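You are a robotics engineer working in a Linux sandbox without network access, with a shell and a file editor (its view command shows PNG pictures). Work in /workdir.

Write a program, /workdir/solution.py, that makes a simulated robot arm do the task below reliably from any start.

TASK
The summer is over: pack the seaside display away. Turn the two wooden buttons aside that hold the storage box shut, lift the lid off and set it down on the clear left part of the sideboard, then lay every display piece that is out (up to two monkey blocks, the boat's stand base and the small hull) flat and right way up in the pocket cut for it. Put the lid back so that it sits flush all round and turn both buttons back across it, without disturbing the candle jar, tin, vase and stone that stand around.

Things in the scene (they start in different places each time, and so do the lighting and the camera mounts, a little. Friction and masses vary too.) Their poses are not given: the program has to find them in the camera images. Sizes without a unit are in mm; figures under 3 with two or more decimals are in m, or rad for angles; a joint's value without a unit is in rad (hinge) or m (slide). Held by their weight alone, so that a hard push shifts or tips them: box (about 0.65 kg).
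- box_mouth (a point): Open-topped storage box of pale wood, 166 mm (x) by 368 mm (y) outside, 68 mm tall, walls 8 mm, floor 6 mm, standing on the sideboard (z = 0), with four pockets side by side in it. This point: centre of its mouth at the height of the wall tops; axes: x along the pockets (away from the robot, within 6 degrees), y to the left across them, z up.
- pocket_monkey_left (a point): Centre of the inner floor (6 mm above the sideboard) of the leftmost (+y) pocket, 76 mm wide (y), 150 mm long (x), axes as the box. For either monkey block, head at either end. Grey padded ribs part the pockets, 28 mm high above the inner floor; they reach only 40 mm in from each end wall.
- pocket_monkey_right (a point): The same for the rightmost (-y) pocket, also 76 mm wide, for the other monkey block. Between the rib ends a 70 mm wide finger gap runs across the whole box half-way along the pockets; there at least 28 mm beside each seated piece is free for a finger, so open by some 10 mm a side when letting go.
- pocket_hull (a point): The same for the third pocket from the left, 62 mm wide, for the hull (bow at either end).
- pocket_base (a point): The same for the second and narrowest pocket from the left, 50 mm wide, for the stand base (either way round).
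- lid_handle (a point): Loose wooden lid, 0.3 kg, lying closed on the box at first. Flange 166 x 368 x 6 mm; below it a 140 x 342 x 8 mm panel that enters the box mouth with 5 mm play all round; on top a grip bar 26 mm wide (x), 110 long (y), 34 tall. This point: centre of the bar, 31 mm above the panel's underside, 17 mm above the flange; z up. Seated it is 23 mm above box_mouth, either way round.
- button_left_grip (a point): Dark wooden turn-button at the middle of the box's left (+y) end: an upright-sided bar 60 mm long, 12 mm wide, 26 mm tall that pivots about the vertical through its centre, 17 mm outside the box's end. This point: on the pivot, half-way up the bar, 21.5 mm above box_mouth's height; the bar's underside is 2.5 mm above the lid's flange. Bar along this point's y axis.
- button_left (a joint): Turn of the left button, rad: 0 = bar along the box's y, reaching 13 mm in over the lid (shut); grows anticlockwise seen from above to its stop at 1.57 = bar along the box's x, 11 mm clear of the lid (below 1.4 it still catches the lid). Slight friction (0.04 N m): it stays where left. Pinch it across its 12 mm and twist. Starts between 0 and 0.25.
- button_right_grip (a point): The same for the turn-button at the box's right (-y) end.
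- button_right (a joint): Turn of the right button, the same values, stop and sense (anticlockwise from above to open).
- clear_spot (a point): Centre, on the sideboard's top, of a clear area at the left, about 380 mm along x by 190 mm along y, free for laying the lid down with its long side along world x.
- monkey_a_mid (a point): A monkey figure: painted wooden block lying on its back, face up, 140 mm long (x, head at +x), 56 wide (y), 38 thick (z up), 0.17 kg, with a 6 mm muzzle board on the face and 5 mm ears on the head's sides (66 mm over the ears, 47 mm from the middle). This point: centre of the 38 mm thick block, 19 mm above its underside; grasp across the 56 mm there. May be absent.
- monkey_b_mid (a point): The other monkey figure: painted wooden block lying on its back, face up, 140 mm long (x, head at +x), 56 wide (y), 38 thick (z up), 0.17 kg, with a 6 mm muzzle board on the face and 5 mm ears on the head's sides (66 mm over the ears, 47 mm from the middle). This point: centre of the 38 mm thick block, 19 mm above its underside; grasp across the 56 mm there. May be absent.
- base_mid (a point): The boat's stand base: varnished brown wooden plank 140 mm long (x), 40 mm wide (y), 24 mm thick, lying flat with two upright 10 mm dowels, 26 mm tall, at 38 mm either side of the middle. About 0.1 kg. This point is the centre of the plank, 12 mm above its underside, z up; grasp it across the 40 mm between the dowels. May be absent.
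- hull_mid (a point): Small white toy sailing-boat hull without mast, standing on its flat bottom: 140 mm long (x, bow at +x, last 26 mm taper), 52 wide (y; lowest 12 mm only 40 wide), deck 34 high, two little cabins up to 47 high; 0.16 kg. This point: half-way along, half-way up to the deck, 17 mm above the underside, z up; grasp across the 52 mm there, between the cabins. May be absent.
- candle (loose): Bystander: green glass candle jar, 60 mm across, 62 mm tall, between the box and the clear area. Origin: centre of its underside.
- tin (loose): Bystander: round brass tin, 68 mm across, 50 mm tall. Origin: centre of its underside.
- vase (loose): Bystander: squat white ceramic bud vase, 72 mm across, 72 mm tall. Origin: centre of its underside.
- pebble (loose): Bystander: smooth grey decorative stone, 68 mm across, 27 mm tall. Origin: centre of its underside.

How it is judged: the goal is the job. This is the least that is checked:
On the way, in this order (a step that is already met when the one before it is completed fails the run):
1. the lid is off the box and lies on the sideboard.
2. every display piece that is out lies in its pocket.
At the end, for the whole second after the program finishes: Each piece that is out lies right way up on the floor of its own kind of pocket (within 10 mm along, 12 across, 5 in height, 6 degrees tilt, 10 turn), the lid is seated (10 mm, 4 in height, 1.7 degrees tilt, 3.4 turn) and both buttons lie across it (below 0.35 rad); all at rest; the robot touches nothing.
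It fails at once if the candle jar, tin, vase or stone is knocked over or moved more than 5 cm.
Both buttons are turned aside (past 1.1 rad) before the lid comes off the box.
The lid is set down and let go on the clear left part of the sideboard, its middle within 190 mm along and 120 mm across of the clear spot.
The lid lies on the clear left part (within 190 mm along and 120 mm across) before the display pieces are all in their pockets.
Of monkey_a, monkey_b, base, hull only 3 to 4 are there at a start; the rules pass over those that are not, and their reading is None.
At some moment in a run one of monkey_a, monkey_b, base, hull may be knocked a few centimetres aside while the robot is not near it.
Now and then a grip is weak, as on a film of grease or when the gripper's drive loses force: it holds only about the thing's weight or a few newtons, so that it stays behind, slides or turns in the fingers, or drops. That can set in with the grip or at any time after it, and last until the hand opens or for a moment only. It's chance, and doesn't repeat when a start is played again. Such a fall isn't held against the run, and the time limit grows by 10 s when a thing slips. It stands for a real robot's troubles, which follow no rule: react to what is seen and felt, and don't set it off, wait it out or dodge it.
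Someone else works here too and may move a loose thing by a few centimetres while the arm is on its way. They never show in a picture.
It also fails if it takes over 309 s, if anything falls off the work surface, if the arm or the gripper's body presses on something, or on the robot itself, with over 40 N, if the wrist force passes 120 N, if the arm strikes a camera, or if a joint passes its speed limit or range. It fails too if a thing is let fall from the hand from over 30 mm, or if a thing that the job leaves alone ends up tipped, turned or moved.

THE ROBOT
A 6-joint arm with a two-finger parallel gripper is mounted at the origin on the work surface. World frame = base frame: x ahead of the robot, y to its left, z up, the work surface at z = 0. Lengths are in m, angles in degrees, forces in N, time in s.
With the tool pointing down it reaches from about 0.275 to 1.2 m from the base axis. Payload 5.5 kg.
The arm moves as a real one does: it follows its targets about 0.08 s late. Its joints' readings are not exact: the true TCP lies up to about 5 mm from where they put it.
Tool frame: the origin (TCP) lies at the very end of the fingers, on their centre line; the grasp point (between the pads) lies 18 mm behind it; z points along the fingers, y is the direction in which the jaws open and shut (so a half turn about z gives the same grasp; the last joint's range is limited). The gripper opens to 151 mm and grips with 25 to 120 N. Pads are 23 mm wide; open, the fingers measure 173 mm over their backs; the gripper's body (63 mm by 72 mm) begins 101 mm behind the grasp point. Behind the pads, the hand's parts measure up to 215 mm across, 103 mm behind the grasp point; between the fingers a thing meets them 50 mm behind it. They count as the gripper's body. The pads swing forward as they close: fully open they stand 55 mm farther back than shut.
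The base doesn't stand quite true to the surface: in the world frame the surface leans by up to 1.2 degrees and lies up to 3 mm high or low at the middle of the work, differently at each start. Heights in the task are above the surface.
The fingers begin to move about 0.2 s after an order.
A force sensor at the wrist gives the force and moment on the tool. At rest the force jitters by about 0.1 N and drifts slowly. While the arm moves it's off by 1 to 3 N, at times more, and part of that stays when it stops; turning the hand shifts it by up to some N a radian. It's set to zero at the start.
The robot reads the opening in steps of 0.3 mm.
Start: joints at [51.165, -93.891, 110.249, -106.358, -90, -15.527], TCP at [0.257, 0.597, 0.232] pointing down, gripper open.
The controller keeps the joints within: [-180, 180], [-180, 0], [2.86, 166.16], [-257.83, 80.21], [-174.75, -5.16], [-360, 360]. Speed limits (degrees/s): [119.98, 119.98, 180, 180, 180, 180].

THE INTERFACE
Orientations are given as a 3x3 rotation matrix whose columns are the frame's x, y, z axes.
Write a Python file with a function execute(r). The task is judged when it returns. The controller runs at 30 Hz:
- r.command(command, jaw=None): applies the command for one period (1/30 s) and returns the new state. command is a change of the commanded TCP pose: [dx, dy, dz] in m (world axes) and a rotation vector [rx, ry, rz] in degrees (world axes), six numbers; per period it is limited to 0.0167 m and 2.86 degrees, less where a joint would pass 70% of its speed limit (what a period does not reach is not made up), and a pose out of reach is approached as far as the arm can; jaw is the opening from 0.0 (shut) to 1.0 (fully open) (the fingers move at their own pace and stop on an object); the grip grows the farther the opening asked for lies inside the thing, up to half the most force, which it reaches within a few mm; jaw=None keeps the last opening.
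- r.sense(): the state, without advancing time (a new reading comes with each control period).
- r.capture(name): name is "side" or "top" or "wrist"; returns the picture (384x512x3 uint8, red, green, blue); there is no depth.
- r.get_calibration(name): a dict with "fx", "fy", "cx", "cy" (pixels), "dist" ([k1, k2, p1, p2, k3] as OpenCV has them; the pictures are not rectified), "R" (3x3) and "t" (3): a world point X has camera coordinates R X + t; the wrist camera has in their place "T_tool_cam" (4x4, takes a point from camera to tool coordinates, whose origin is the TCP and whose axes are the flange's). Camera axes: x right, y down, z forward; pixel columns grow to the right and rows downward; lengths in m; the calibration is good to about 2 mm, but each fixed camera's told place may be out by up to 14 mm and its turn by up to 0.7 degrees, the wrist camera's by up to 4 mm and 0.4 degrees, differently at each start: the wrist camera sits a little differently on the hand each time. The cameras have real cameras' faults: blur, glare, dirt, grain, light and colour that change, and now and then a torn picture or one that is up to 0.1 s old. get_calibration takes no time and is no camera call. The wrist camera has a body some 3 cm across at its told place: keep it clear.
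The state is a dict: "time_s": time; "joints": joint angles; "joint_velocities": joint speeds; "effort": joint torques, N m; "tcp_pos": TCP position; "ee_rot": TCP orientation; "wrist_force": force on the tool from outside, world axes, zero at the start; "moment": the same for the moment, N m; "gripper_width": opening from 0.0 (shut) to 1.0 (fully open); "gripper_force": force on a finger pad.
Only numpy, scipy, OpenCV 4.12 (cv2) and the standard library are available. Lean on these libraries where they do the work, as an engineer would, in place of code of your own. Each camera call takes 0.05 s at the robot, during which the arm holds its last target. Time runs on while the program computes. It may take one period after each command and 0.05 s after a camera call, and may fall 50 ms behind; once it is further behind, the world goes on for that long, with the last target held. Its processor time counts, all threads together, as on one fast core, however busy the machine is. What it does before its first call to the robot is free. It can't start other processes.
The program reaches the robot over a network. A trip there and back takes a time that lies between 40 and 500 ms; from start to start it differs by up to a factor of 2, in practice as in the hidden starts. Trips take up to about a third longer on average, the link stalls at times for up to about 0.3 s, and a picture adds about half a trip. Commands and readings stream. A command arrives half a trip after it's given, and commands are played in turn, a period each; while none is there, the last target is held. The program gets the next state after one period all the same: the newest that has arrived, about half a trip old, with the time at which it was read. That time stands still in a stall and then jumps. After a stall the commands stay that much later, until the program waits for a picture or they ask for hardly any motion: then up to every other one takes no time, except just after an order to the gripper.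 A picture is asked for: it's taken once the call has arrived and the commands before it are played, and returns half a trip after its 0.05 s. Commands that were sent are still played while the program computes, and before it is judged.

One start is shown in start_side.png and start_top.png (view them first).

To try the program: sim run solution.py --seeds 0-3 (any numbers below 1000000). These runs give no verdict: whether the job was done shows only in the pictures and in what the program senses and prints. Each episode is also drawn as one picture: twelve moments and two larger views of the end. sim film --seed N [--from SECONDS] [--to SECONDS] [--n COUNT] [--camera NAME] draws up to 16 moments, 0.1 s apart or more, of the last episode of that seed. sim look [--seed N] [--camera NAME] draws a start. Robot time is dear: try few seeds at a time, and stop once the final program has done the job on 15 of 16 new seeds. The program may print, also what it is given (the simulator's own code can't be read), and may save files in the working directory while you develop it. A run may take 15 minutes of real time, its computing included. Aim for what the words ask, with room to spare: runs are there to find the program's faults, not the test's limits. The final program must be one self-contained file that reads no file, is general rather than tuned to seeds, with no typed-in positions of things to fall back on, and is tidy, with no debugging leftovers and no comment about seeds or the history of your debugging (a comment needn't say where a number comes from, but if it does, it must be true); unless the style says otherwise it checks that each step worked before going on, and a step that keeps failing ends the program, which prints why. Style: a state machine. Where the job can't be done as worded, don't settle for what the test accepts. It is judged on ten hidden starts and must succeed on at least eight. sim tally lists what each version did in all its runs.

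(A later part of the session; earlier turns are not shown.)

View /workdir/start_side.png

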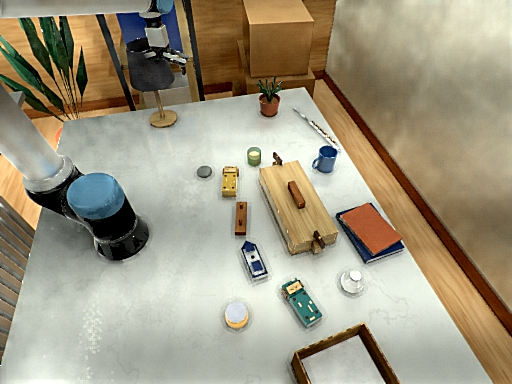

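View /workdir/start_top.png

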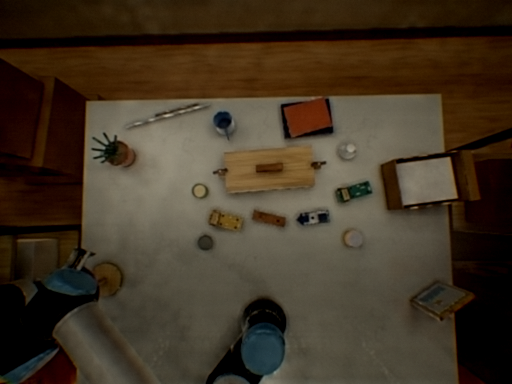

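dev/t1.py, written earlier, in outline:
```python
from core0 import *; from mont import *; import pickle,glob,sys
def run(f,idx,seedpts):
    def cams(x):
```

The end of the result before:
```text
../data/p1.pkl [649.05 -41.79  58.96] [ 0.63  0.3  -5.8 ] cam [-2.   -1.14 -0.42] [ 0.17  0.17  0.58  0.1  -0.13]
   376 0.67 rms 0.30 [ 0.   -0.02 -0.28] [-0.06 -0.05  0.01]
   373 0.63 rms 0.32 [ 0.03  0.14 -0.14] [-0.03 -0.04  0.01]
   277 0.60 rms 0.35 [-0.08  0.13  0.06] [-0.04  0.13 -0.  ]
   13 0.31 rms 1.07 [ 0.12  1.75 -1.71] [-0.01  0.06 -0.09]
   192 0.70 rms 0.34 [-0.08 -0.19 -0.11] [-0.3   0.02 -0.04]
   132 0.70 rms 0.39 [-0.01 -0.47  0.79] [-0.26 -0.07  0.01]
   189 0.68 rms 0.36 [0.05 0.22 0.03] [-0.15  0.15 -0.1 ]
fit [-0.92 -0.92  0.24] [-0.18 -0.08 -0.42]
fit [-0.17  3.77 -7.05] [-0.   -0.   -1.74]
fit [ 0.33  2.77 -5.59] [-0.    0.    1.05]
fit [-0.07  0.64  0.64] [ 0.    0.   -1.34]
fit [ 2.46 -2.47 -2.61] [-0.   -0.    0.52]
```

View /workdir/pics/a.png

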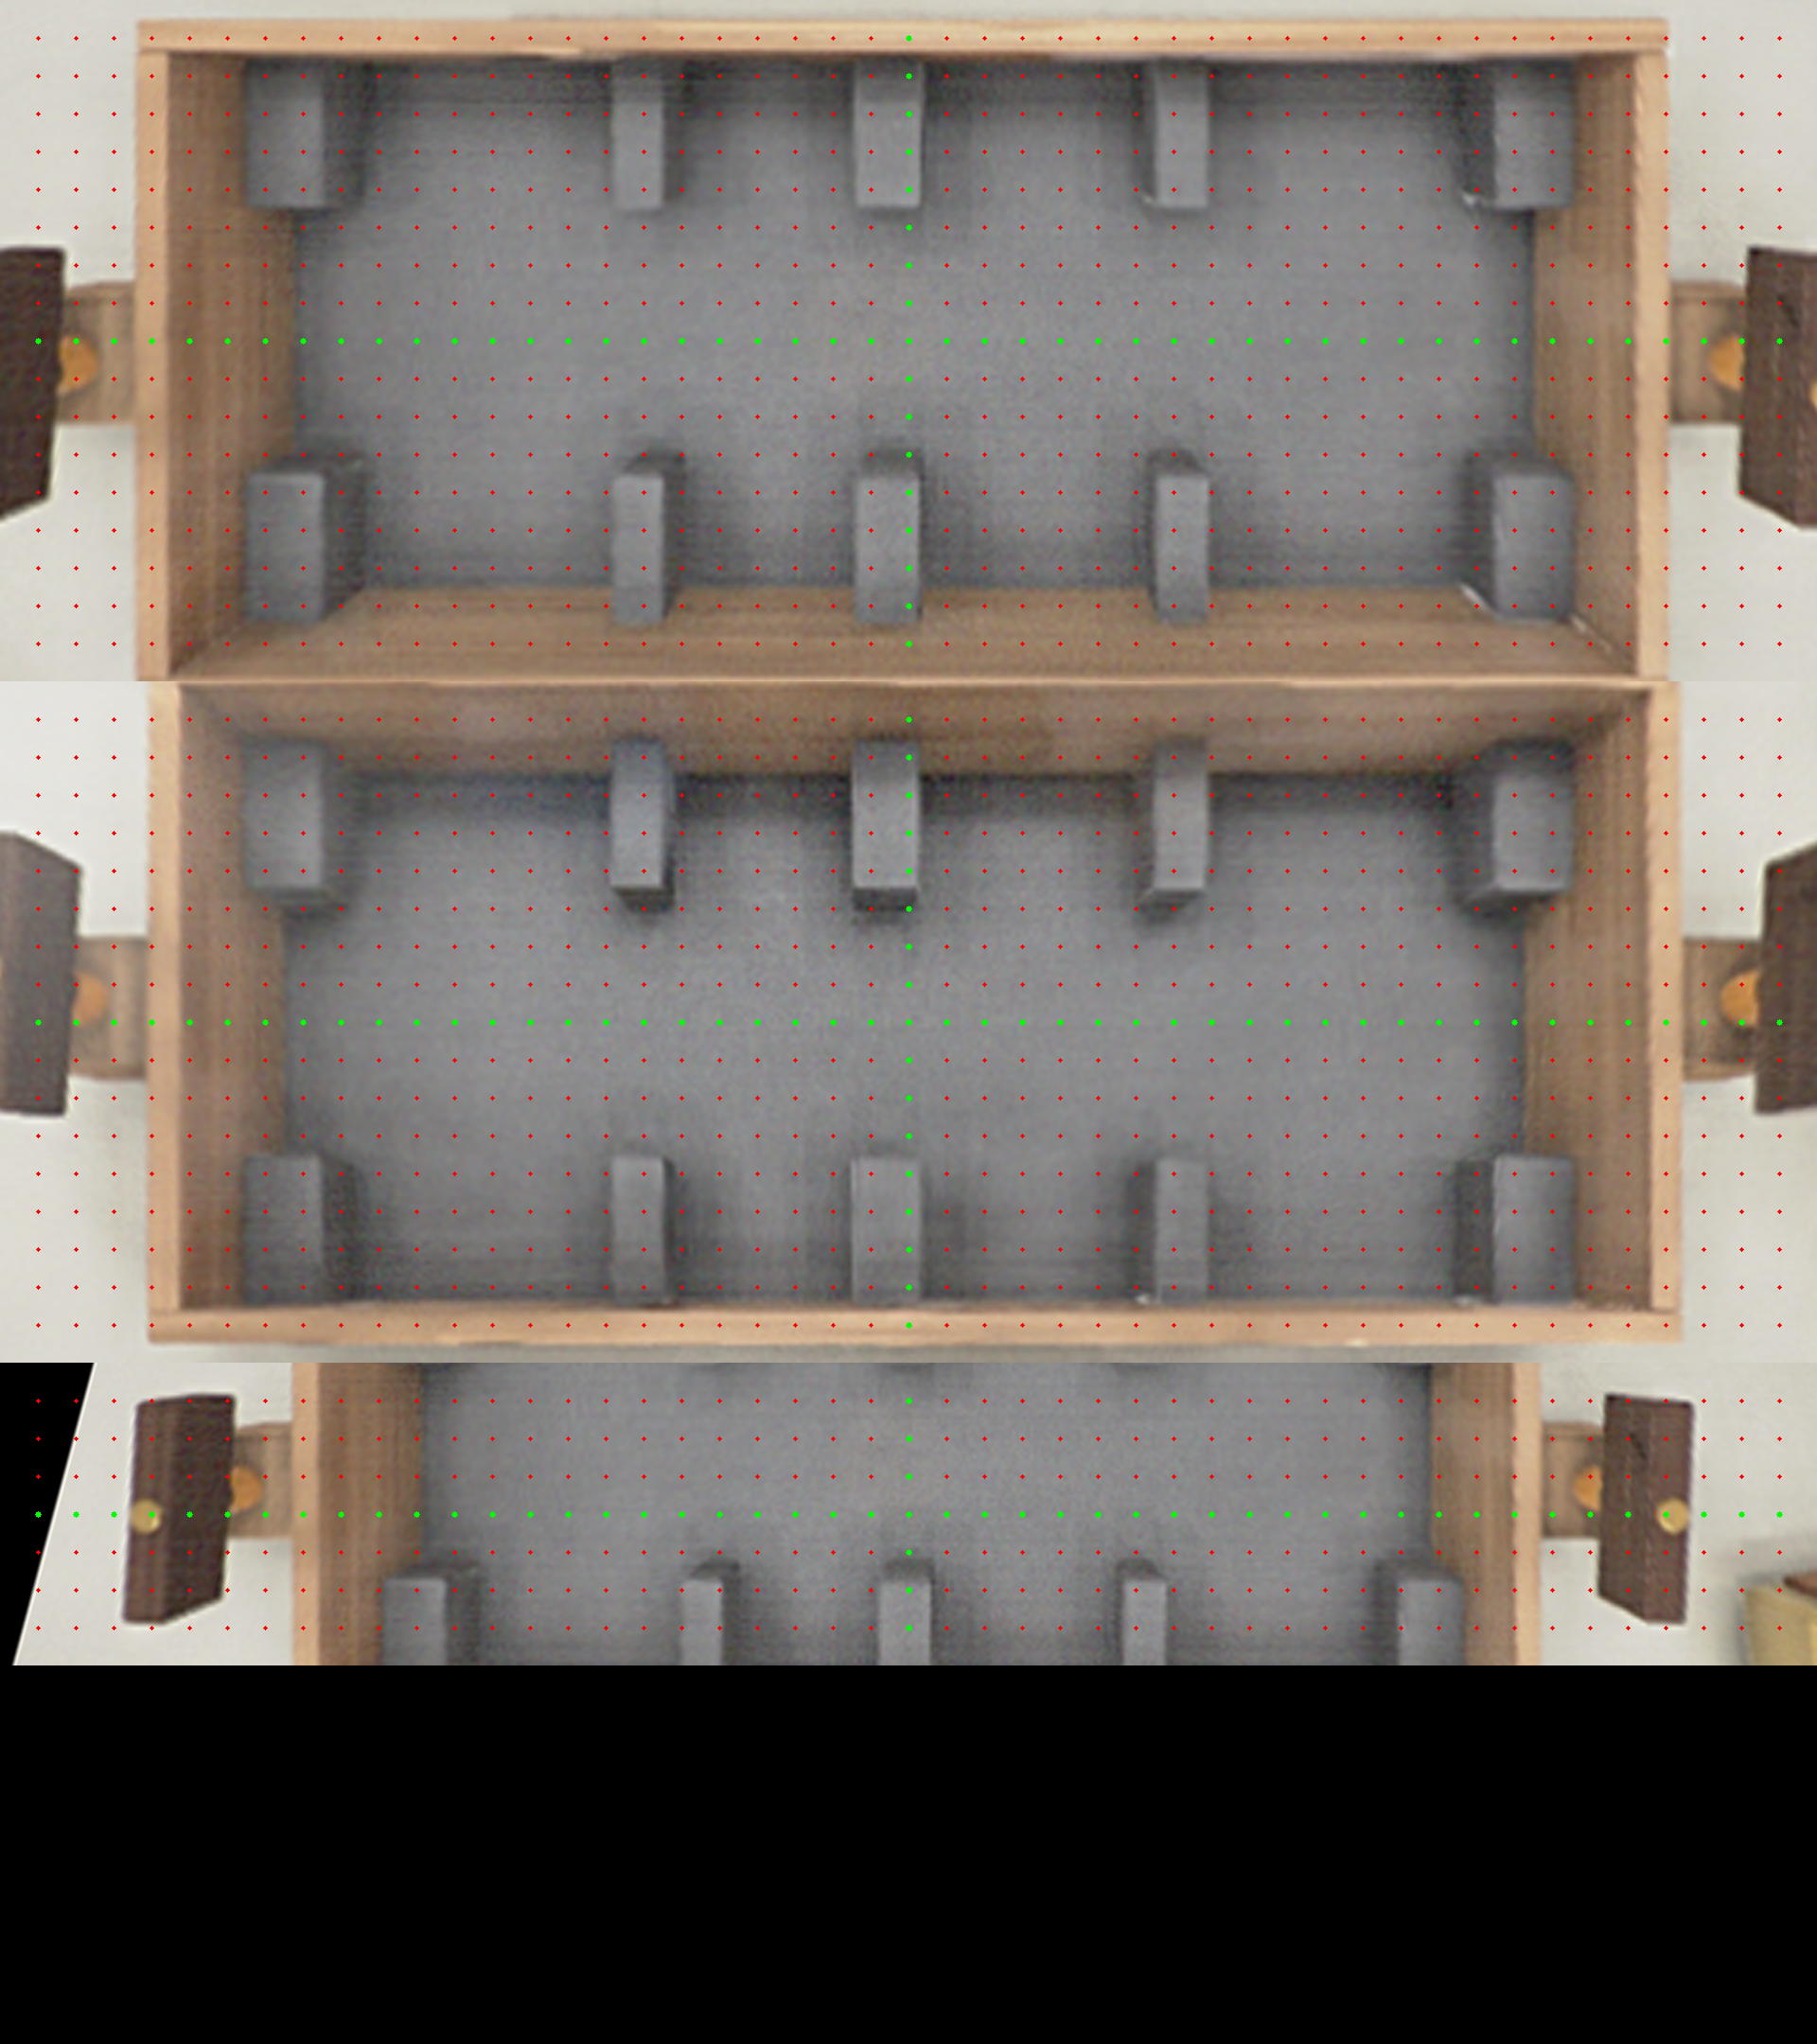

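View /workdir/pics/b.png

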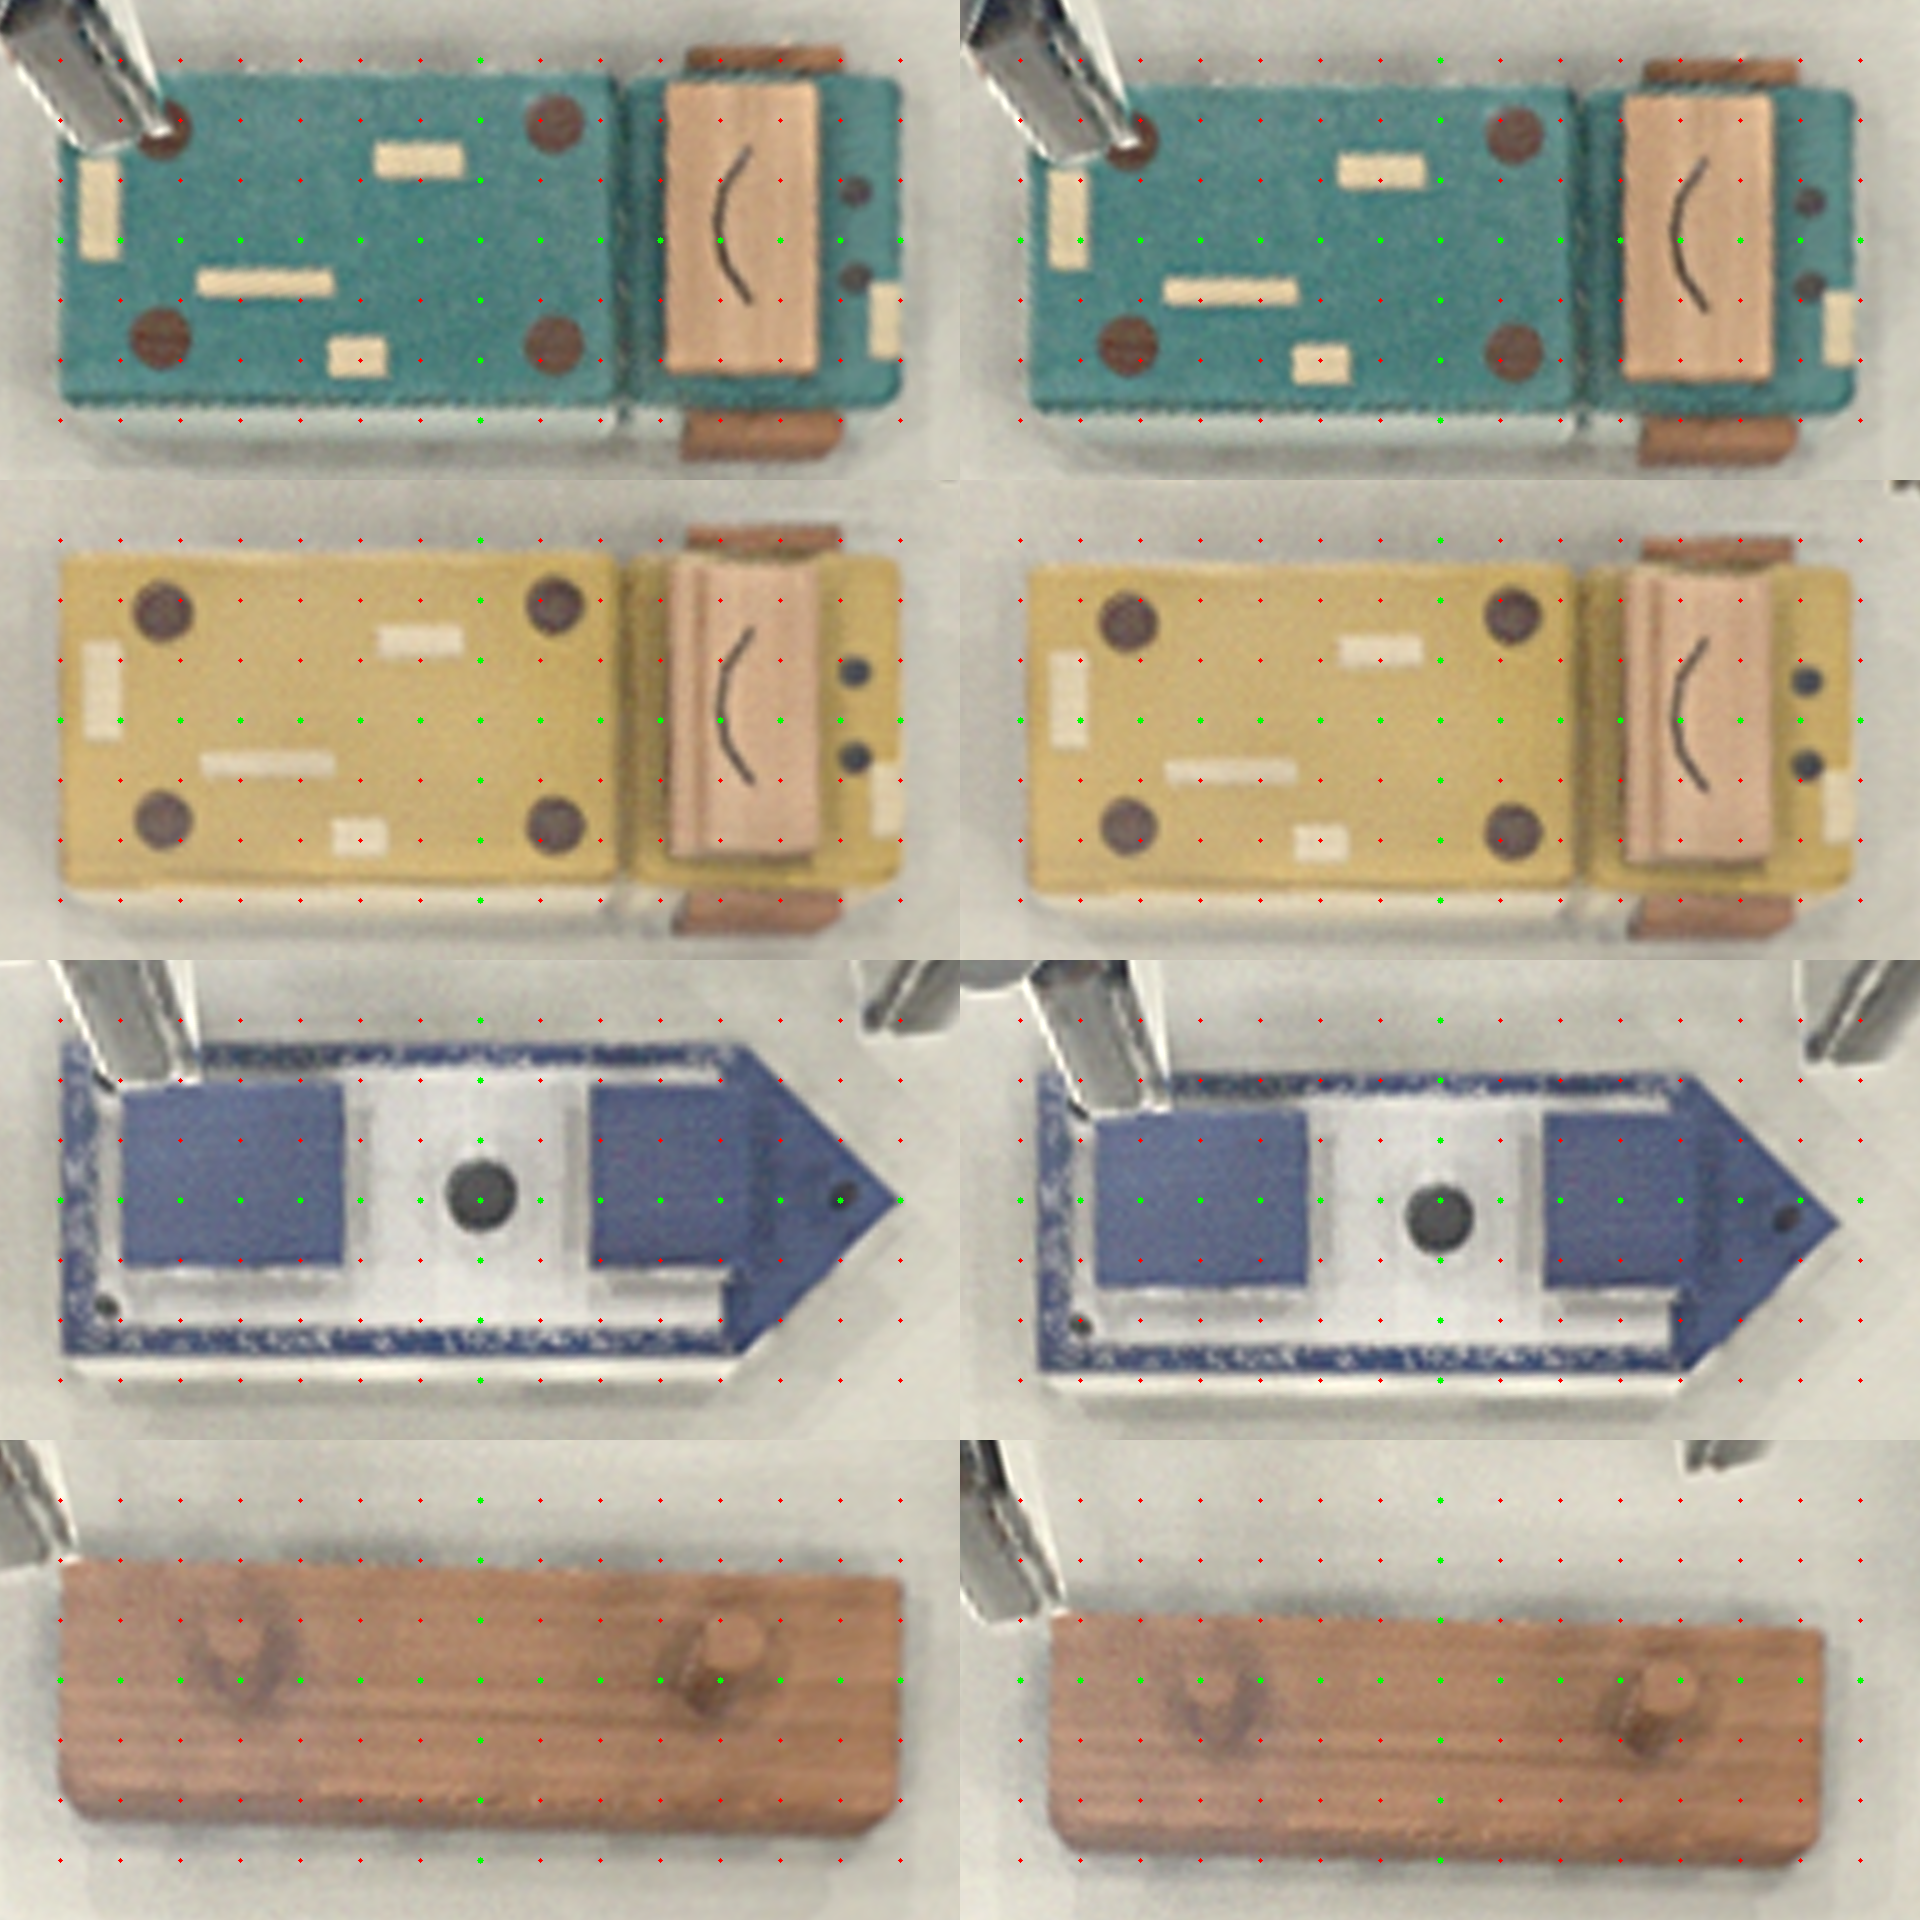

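```bash
cd /workdir/dev; python3 -c "
import pickle,numpy as np
np.set_printoptions(precision=2,suppress=True,linewidth=200)
c,s,l=pickle.load(open('../data/p3.pkl','rb'))
t=np.array([x['time_s'] for x in l]); print(np.unique(np.round(np.diff(t),2),return_counts=True))
for a,b,st in ((2.9,4.1,2),(5.0,6.1,2),(8.6,9.6,2),(24.6,26,3),(31,33.1,2),(26.1,29.5,5)):
  print()
  for x in [x for x in l if a<x['time_s']<b][::st]: print('%.2f'%x['time_s'],(x['cmdp']-x['tcp_pos'])*1e3,x['wrist_force'],x['jaw'] and round(x['jaw']*151),'%.1f %.1f'%(x['gripper_width']*151,x['gripper_force']),'%.2f'%abs(x['joint_velocities']).max())
"
```

```text
(array([0.  , 0.01, 0.02, 0.03, 0.07, 0.08, 0.1 , 0.14, 0.16, 0.17, 0.18, 0.19, 0.2 , 0.23, 0.25, 0.26, 0.28]), array([  36,    2,    4, 1240,    2,    2,    1,    1,    2,   14,    1,    1,    2,    2,    1,    1,    1]))

2.91 [ 17.75 -18.99  -3.49] [ 0.98 -2.45 -0.24] 40 39.9 0.0 32.53
2.98 [ 16.68 -17.83  -3.28] [ 0.75 -2.15 -0.12] 40 39.9 0.0 31.07
3.04 [ 15.54 -16.61  -3.06] [ 0.42 -2.    0.55] 40 39.9 0.0 29.29
3.11 [ 14.33 -15.31  -2.86] [ 1.11 -1.37 -0.23] 40 39.9 0.0 27.57
3.17 [ 13.06 -13.94  -2.57] [ 0.22 -2.28 -0.6 ] 40 39.9 0.0 25.59
3.24 [ 11.71 -12.5   -2.29] [ 0.64 -2.45  0.14] 40 39.9 0.0 23.42
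3.31 [ 10.3  -10.98  -2.01] [ 0.85 -2.76 -0.48] 40 39.9 0.0 21.28
3.38 [ 8.82 -9.4  -1.71] [ 0.02 -2.72 -0.4 ] 40 39.9 0.0 18.81
3.44 [ 7.27 -7.74 -1.4 ] [ 0.17 -2.29  0.24] 40 39.9 0.0 16.16
3.51 [ 5.65 -6.01 -1.08] [ 0.6  -1.99 -0.62] 40 39.9 0.0 13.43
3.58 [ 3.96 -4.2  -0.75] [ 0.33 -2.49 -0.32] 40 39.9 0.0 10.52
3.64 [ 2.21 -2.33 -0.4 ] [ 0.09 -2.6  -0.78] 40 39.9 0.0 7.40
3.71 [ 0.8  -0.82 -0.12] [ 0.26 -2.56 -0.31] None 39.9 0.0 4.31
3.77 [ 0.15 -0.13  0.01] [ 0.21 -2.31 -0.18] None 39.9 0.0 1.30
3.84 [0.   0.02 0.03] [-0.01 -2.17 -0.23] None 39.9 0.0 0.23
3.91 [-0.01  0.02  0.02] [ 0.1  -1.92 -0.27] None 39.9 0.0 0.13

5.03 [ 0.11  0.05 -4.45] [ 0.17 -2.2  -0.66] None 39.9 0.0 5.81
5.10 [ 0.17  0.02 -1.75] [-0.28 -2.08 -0.89] 0.0 39.9 0.0 3.59
5.17 [ 0.2   0.01 -0.24] [-0.29 -2.65 -0.68] 0.0 39.9 0.0 1.30
5.23 [ 0.14 -0.    0.1 ] [-0.04 -2.29  0.12] 0.0 39.9 0.0 0.35
5.30 [0.05 0.   0.07] [ 0.07 -2.11 -0.05] 0.0 39.9 0.0 0.11
5.37 [0.01 0.   0.02] [ 0.19 -2.16  0.08] 0.0 35.0 0.0 0.07
5.43 [ 0.   -0.    0.01] [-0.06 -2.03 -0.06] 0.0 24.4 0.0 0.10
5.50 [ 0. -0.  0.] [-0.14 -2.18 -0.1 ] 0.0 13.7 0.0 0.09
5.57 [-0.57  0.05 -0.68] [-0.84 -2.44  5.23] 0.0 7.8 61.2 0.26
5.63 [-0.55  0.04 -0.63] [-1.21 -2.49  7.7 ] 0.0 7.8 61.6 0.10
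5.70 [-0.55  0.05 -0.63] [-1.29 -2.34  7.57] 0.0 7.8 61.5 0.09
5.77 [-0.55  0.05 -0.63] [-1.11 -2.47  7.46] 0.0 7.8 61.5 0.05
5.83 [-0.55  0.05 -0.64] [-1.15 -2.44  7.56] 0.0 7.8 61.5 0.07
5.90 [-0.55  0.05 -0.63] [-1.17 -2.45  7.66] 0.0 7.8 61.5 0.06
5.97 [-0.55  0.05 -0.63] [-1.2  -2.61  7.68] 0.0 7.8 61.5 0.03
6.03 [-0.55  0.05 -0.63] [-1.08 -2.49  7.59] 0.0 7.8 61.5 0.13

8.67 [-0.45  0.18 -0.62] [-2.13 -3.04  9.29] 34 7.8 61.9 0.07
8.73 [-0.45  0.18 -0.62] [-1.96 -2.93  9.37] 34 7.8 61.9 0.09
8.80 [-0.45  0.18 -0.63] [-2.07 -2.99  9.39] 34 7.8 61.9 0.08
8.87 [-0.45  0.18 -0.62] [-2.14 -2.91  9.29] 34 7.8 61.9 0.13
8.93 [-0.07  0.09 -0.17] [-0.14 -0.97 -0.51] 34 14.3 0.0 0.37
9.00 [ 0.02  0.01 -0.02] [ 0.68 -1.12  0.19] 34 24.6 0.0 0.11
9.07 [ 0.    0.   -0.01] [ 0.7  -1.19  0.14] 34 33.5 0.0 0.15
9.13 [-0.    0.   -0.01] [ 0.68 -1.09  0.19] 34 34.0 0.0 0.09
9.20 [-0. -0. -0.] [ 0.68 -1.13  0.15] 34 34.0 0.0 0.10
9.27 [-0. -0. -0.] [ 0.84 -1.09  0.31] 34 34.0 0.0 0.06
9.33 [-0. -0. -0.] [ 0.68 -1.05  0.19] 34 34.0 0.0 0.14
9.40 [-0. -0. -0.] [ 0.84 -1.19  0.18] 34 34.0 0.0 0.07
9.45 [ 0.   -0.01  1.11] [ 0.73 -1.13  0.1 ] None 34.0 0.0 0.04
9.53 [ 0.04 -0.1   8.92] [ 0.81 -1.22  0.1 ] None 34.0 0.0 0.12

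24.64 [-0.38  0.12 -0.24] [-0.71 -1.9   5.42] None 23.6 61.4 0.09
24.74 [-0.27  0.06  2.48] [ 0.34 -2.58 -1.7 ] None 23.6 60.3 1.34
24.84 [ 0.42 -0.19  6.58] [ 0.33 -1.93 -3.92] None 23.6 60.3 3.70
24.94 [ 0.51 -0.23  9.68] [-0.06 -1.74 -4.15] None 23.6 60.3 6.94
25.04 [ 0.47 -0.25 11.62] [-0.08 -2.29 -4.05] None 23.6 60.3 9.26
25.14 [ 0.41 -0.26 12.64] [-0.25 -2.41 -3.26] None 23.6 60.3 10.46
25.24 [ 0.36 -0.25 12.78] [ 0.24 -2.94 -3.  ] None 23.6 60.3 11.15
25.34 [ 0.32 -0.23 12.04] [-0.73 -2.11 -3.17] None 23.6 60.3 10.95
25.44 [ 0.26 -0.2  10.41] [-0.18 -1.88 -3.24] None 23.6 60.3 9.85
25.54 [ 0.21 -0.16  7.9 ] [ 0.03 -2.2  -2.96] None 23.6 60.3 8.04
25.64 [ 0.16 -0.11  4.5 ] [-0.28 -1.86 -2.79] None 23.6 60.3 5.54
25.74 [ 0.1  -0.06  1.07] [-0.13 -1.8  -2.05] None 23.6 60.3 2.21
25.84 [ 0.1  -0.04  0.21] [-0.21 -2.   -2.77] None 23.6 60.3 0.54
25.94 [ 0.25 -0.09  0.28] [-0.13 -2.06 -3.17] None 23.6 60.3 0.15

31.02 [  0.29   0.34 -15.21] [ 0.78 -0.55 -3.46] None 22.8 65.7 9.46
31.08 [  0.33   0.3  -10.72] [ 0.88 -0.74 -3.35] None 22.8 65.7 8.12
31.15 [ 0.37  0.26 -6.43] [ 0.9  -0.65 -3.36] None 22.8 65.7 6.64
31.22 [ 0.41  0.23 -3.11] [ 1.19 -0.65 -3.53] None 22.8 65.7 4.83
31.28 [ 0.44  0.22 -0.87] [ 1.03 -0.26 -3.92] None 22.8 65.7 2.86
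31.35 [0.46 0.21 0.18] [ 0.98 -0.66 -3.64] None 22.8 65.7 0.87
31.42 [0.4  0.18 0.38] [ 1.11 -0.68 -3.17] None 22.8 65.7 0.18
31.48 [0.33 0.15 0.34] [ 0.95 -0.57 -3.  ] None 22.8 65.7 0.06
31.55 [ 0.3   0.13 -0.04] [ 1.   -0.71 -3.01] None 22.8 65.7 0.08
31.62 [ 0.27  0.12 -0.3 ] [ 0.91 -0.78 -2.93] None 22.8 65.7 0.50
31.68 [ 0.27  0.12 -0.35] [ 0.96 -0.53 -2.99] None 22.8 65.7 0.59
31.75 [ 0.28  0.13 -0.35] [ 0.84 -0.42 -3.06] None 22.8 65.7 0.67
31.82 [ 0.29  0.13 -0.35] [ 1.14 -0.6  -2.94] None 22.8 65.7 0.63
31.82 [ 0.29  0.13 -0.7 ] [ 1.14 -0.6  -2.94] None 22.8 65.7 0.63
31.82 [ 0.28  0.14 -1.05] [ 1.14 -0.6  -2.94] None 22.8 65.7 0.63
32.02 [ 0.31  0.15 -0.76] [ 1.03 -0.67 -2.96] None 22.8 65.7 0.10
32.08 [ 0.29  0.14 -1.09] [ 1.1  -0.59 -3.01] None 22.8 65.7 0.25
32.15 [ 0.26  0.13 -1.22] [ 1.1  -0.67 -2.79] None 22.8 65.7 0.47
32.22 [ 0.27  0.14 -1.24] [ 1.08 -0.66 -3.06] None 22.8 65.7 0.46
32.28 [ 0.28  0.14 -1.23] [ 1.16 -0.6  -3.08] None 22.8 65.7 0.60
32.35 [ 0.28  0.14 -1.23] [ 0.7  -0.53 -3.18] None 22.8 65.7 0.50
32.42 [ 0.28  0.14 -1.23] [ 0.83 -0.53 -3.02] None 22.8 65.7 0.56
32.48 [ 0.28  0.14 -1.23] [ 0.87 -0.44 -2.96] None 22.8 65.7 0.61
32.55 [ 0.25  0.12 -1.26] [ 0.4  -0.59 -0.73] None 22.8 66.0 0.56
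32.62 [ 0.13  0.07 -1.41] [-0.23 -0.8   2.19] None 22.8 66.4 0.63
32.68 [-0.06  0.   -1.47] [-1.69 -1.79  8.14] None 23.1 67.1 0.77
32.75 [-0.31 -0.09 -1.42] [-2.56 -2.39 13.12] None 23.1 67.8 0.64
32.82 [-0.55 -0.2  -1.36] [-3.79 -3.02 17.75] None 23.1 68.5 0.80
32.88 [-0.79 -0.3  -1.32] [-4.82 -3.66 22.35] None 23.1 69.1 0.59
32.95 [-0.96 -0.38 -1.31] [-4.93 -3.59 22.69] None 23.1 69.2 0.24

26.14 [0.22 0.08 0.33] [-0.15 -2.01 -3.06] None 23.6 60.3 0.07
26.31 [-1.08  4.92  0.39] [ 0.11 -2.78 -3.42] None 23.6 60.3 3.39
26.48 [-2.58 10.58  0.47] [ 0.02 -2.97 -3.21] None 23.6 60.3 9.39
26.64 [-3.88 15.43  0.52] [-0.03 -1.98 -3.16] None 23.6 60.3 14.60
26.81 [-5.19 20.37  0.58] [-0.31 -3.16 -3.58] None 23.6 60.3 17.50
26.92 [-9.03 34.72  0.75] [ 0.23 -1.93 -3.53] None 23.6 60.3 20.64
27.14 [-12.54  48.21   0.89] [ 0.28 -1.82 -3.41] None 23.6 60.3 0.58
27.31 [-18.5   70.11   1.2 ] [ 1.06 -2.74 -4.25] None 23.6 60.3 22.53
27.48 [-19.53  74.22   1.27] [-0.09 -1.31 -2.88] None 22.8 65.5 25.14
27.64 [-20.07  76.16   1.26] [ 0.15 -1.6  -2.49] None 22.8 65.5 25.94
27.81 [-20.06  76.12   1.25] [ 1.27 -1.25 -2.72] None 22.8 65.5 26.15
27.98 [-19.5   74.05   1.22] [ 0.86 -1.78 -3.59] None 22.8 65.6 25.82
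28.14 [-18.41  69.97   1.17] [ 1.67 -0.6  -4.18] None 22.8 65.6 24.95
28.31 [-16.76  63.84   1.09] [ 0.45 -0.84 -3.22] None 22.8 65.6 23.52
28.42 [-17.74  67.55   1.14] [-0.33 -1.11 -2.41] None 22.8 65.6 22.52
28.42 [-23.31  88.52   1.41] [-0.33 -1.11 -2.41] None 22.8 65.6 22.52
28.81 [-10.27  39.75   0.84] [ 1.07 -2.14 -3.11] None 22.8 65.7 14.44
28.98 [-6.25 24.51  0.62] [ 1.51  0.45 -3.03] None 22.8 65.7 12.97
29.14 [-2.1   9.04  0.44] [ 1.26 -0.47 -2.97] None 22.8 65.7 8.24
29.31 [0.01 1.11 0.35] [ 0.39 -0.03 -2.94] None 22.8 65.7 2.55
```

```bash
cd /workdir/dev; cat > t3.py <<'E'
from t1 import *
c,s,l=pickle.load(open('../data/p1.pkl','rb'))
M=np.array(c['wrist']['T_tool_cam'])@twist([-.002,-.00114,-.0004,*np.radians([.17,.17,.3])])
ims=[]
for i in (5,7,4):
  v=View(s[i][1],c['wrist'],s[i][2])
  for X in (12,21):
    k=4; g=np.mgrid[10:-150:-1/k,-120:120:1/k]; P=np.c_[np.full(g[0].size,X),g[1].ravel(),g[0].ravel()]*MM
    o=cv2.remap(v.rgb,v.project(P,M).reshape(*g[0].shape,2).astype(np.float32),None,cv2.INTER_CUBIC); o=(np.clip(o/1.15,0,1)*255).astype(np.uint8)
    for y in range(-120,120,10):
        for z in range(0,-150,-10): cv2.circle(o,((y+120)*k,(10-z)*k),2,(255,0,0) if y%50 and z%50 else (0,255,0),-1)
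    ims.append(o)
mont(ims,'../pics/a.png',2)
E
python3 t3.py
```

View /workdir/pics/a.png

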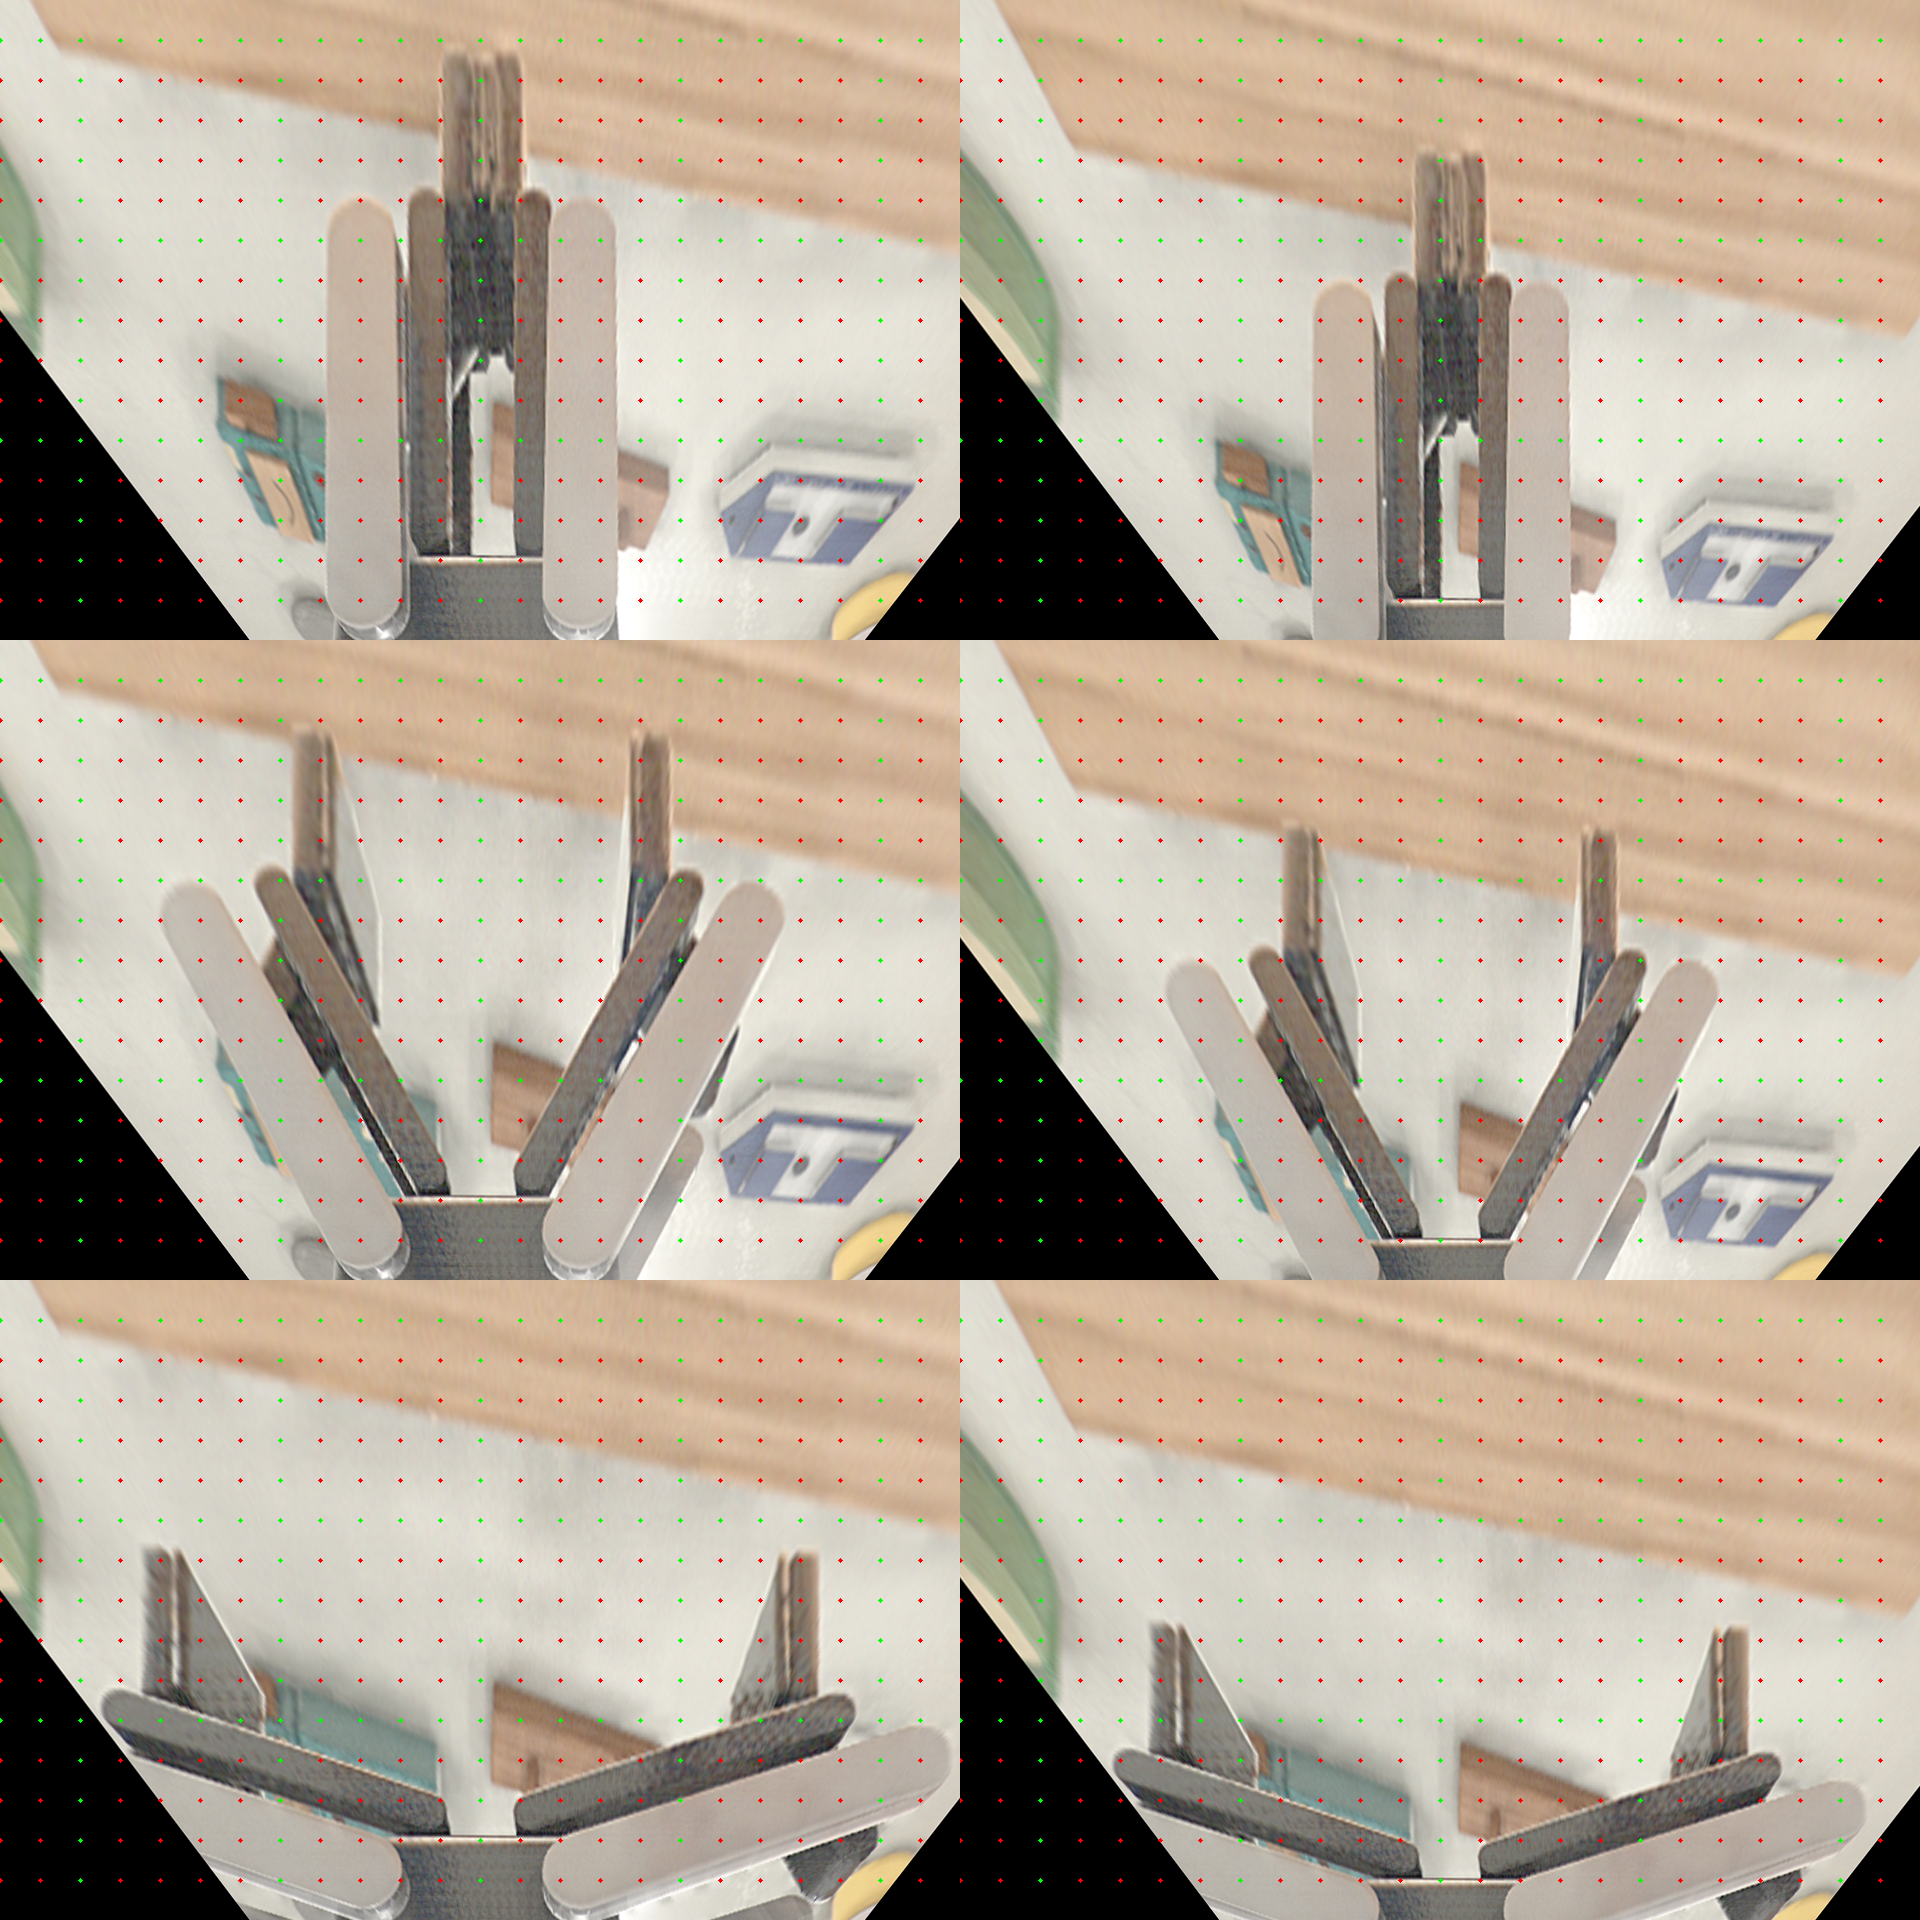

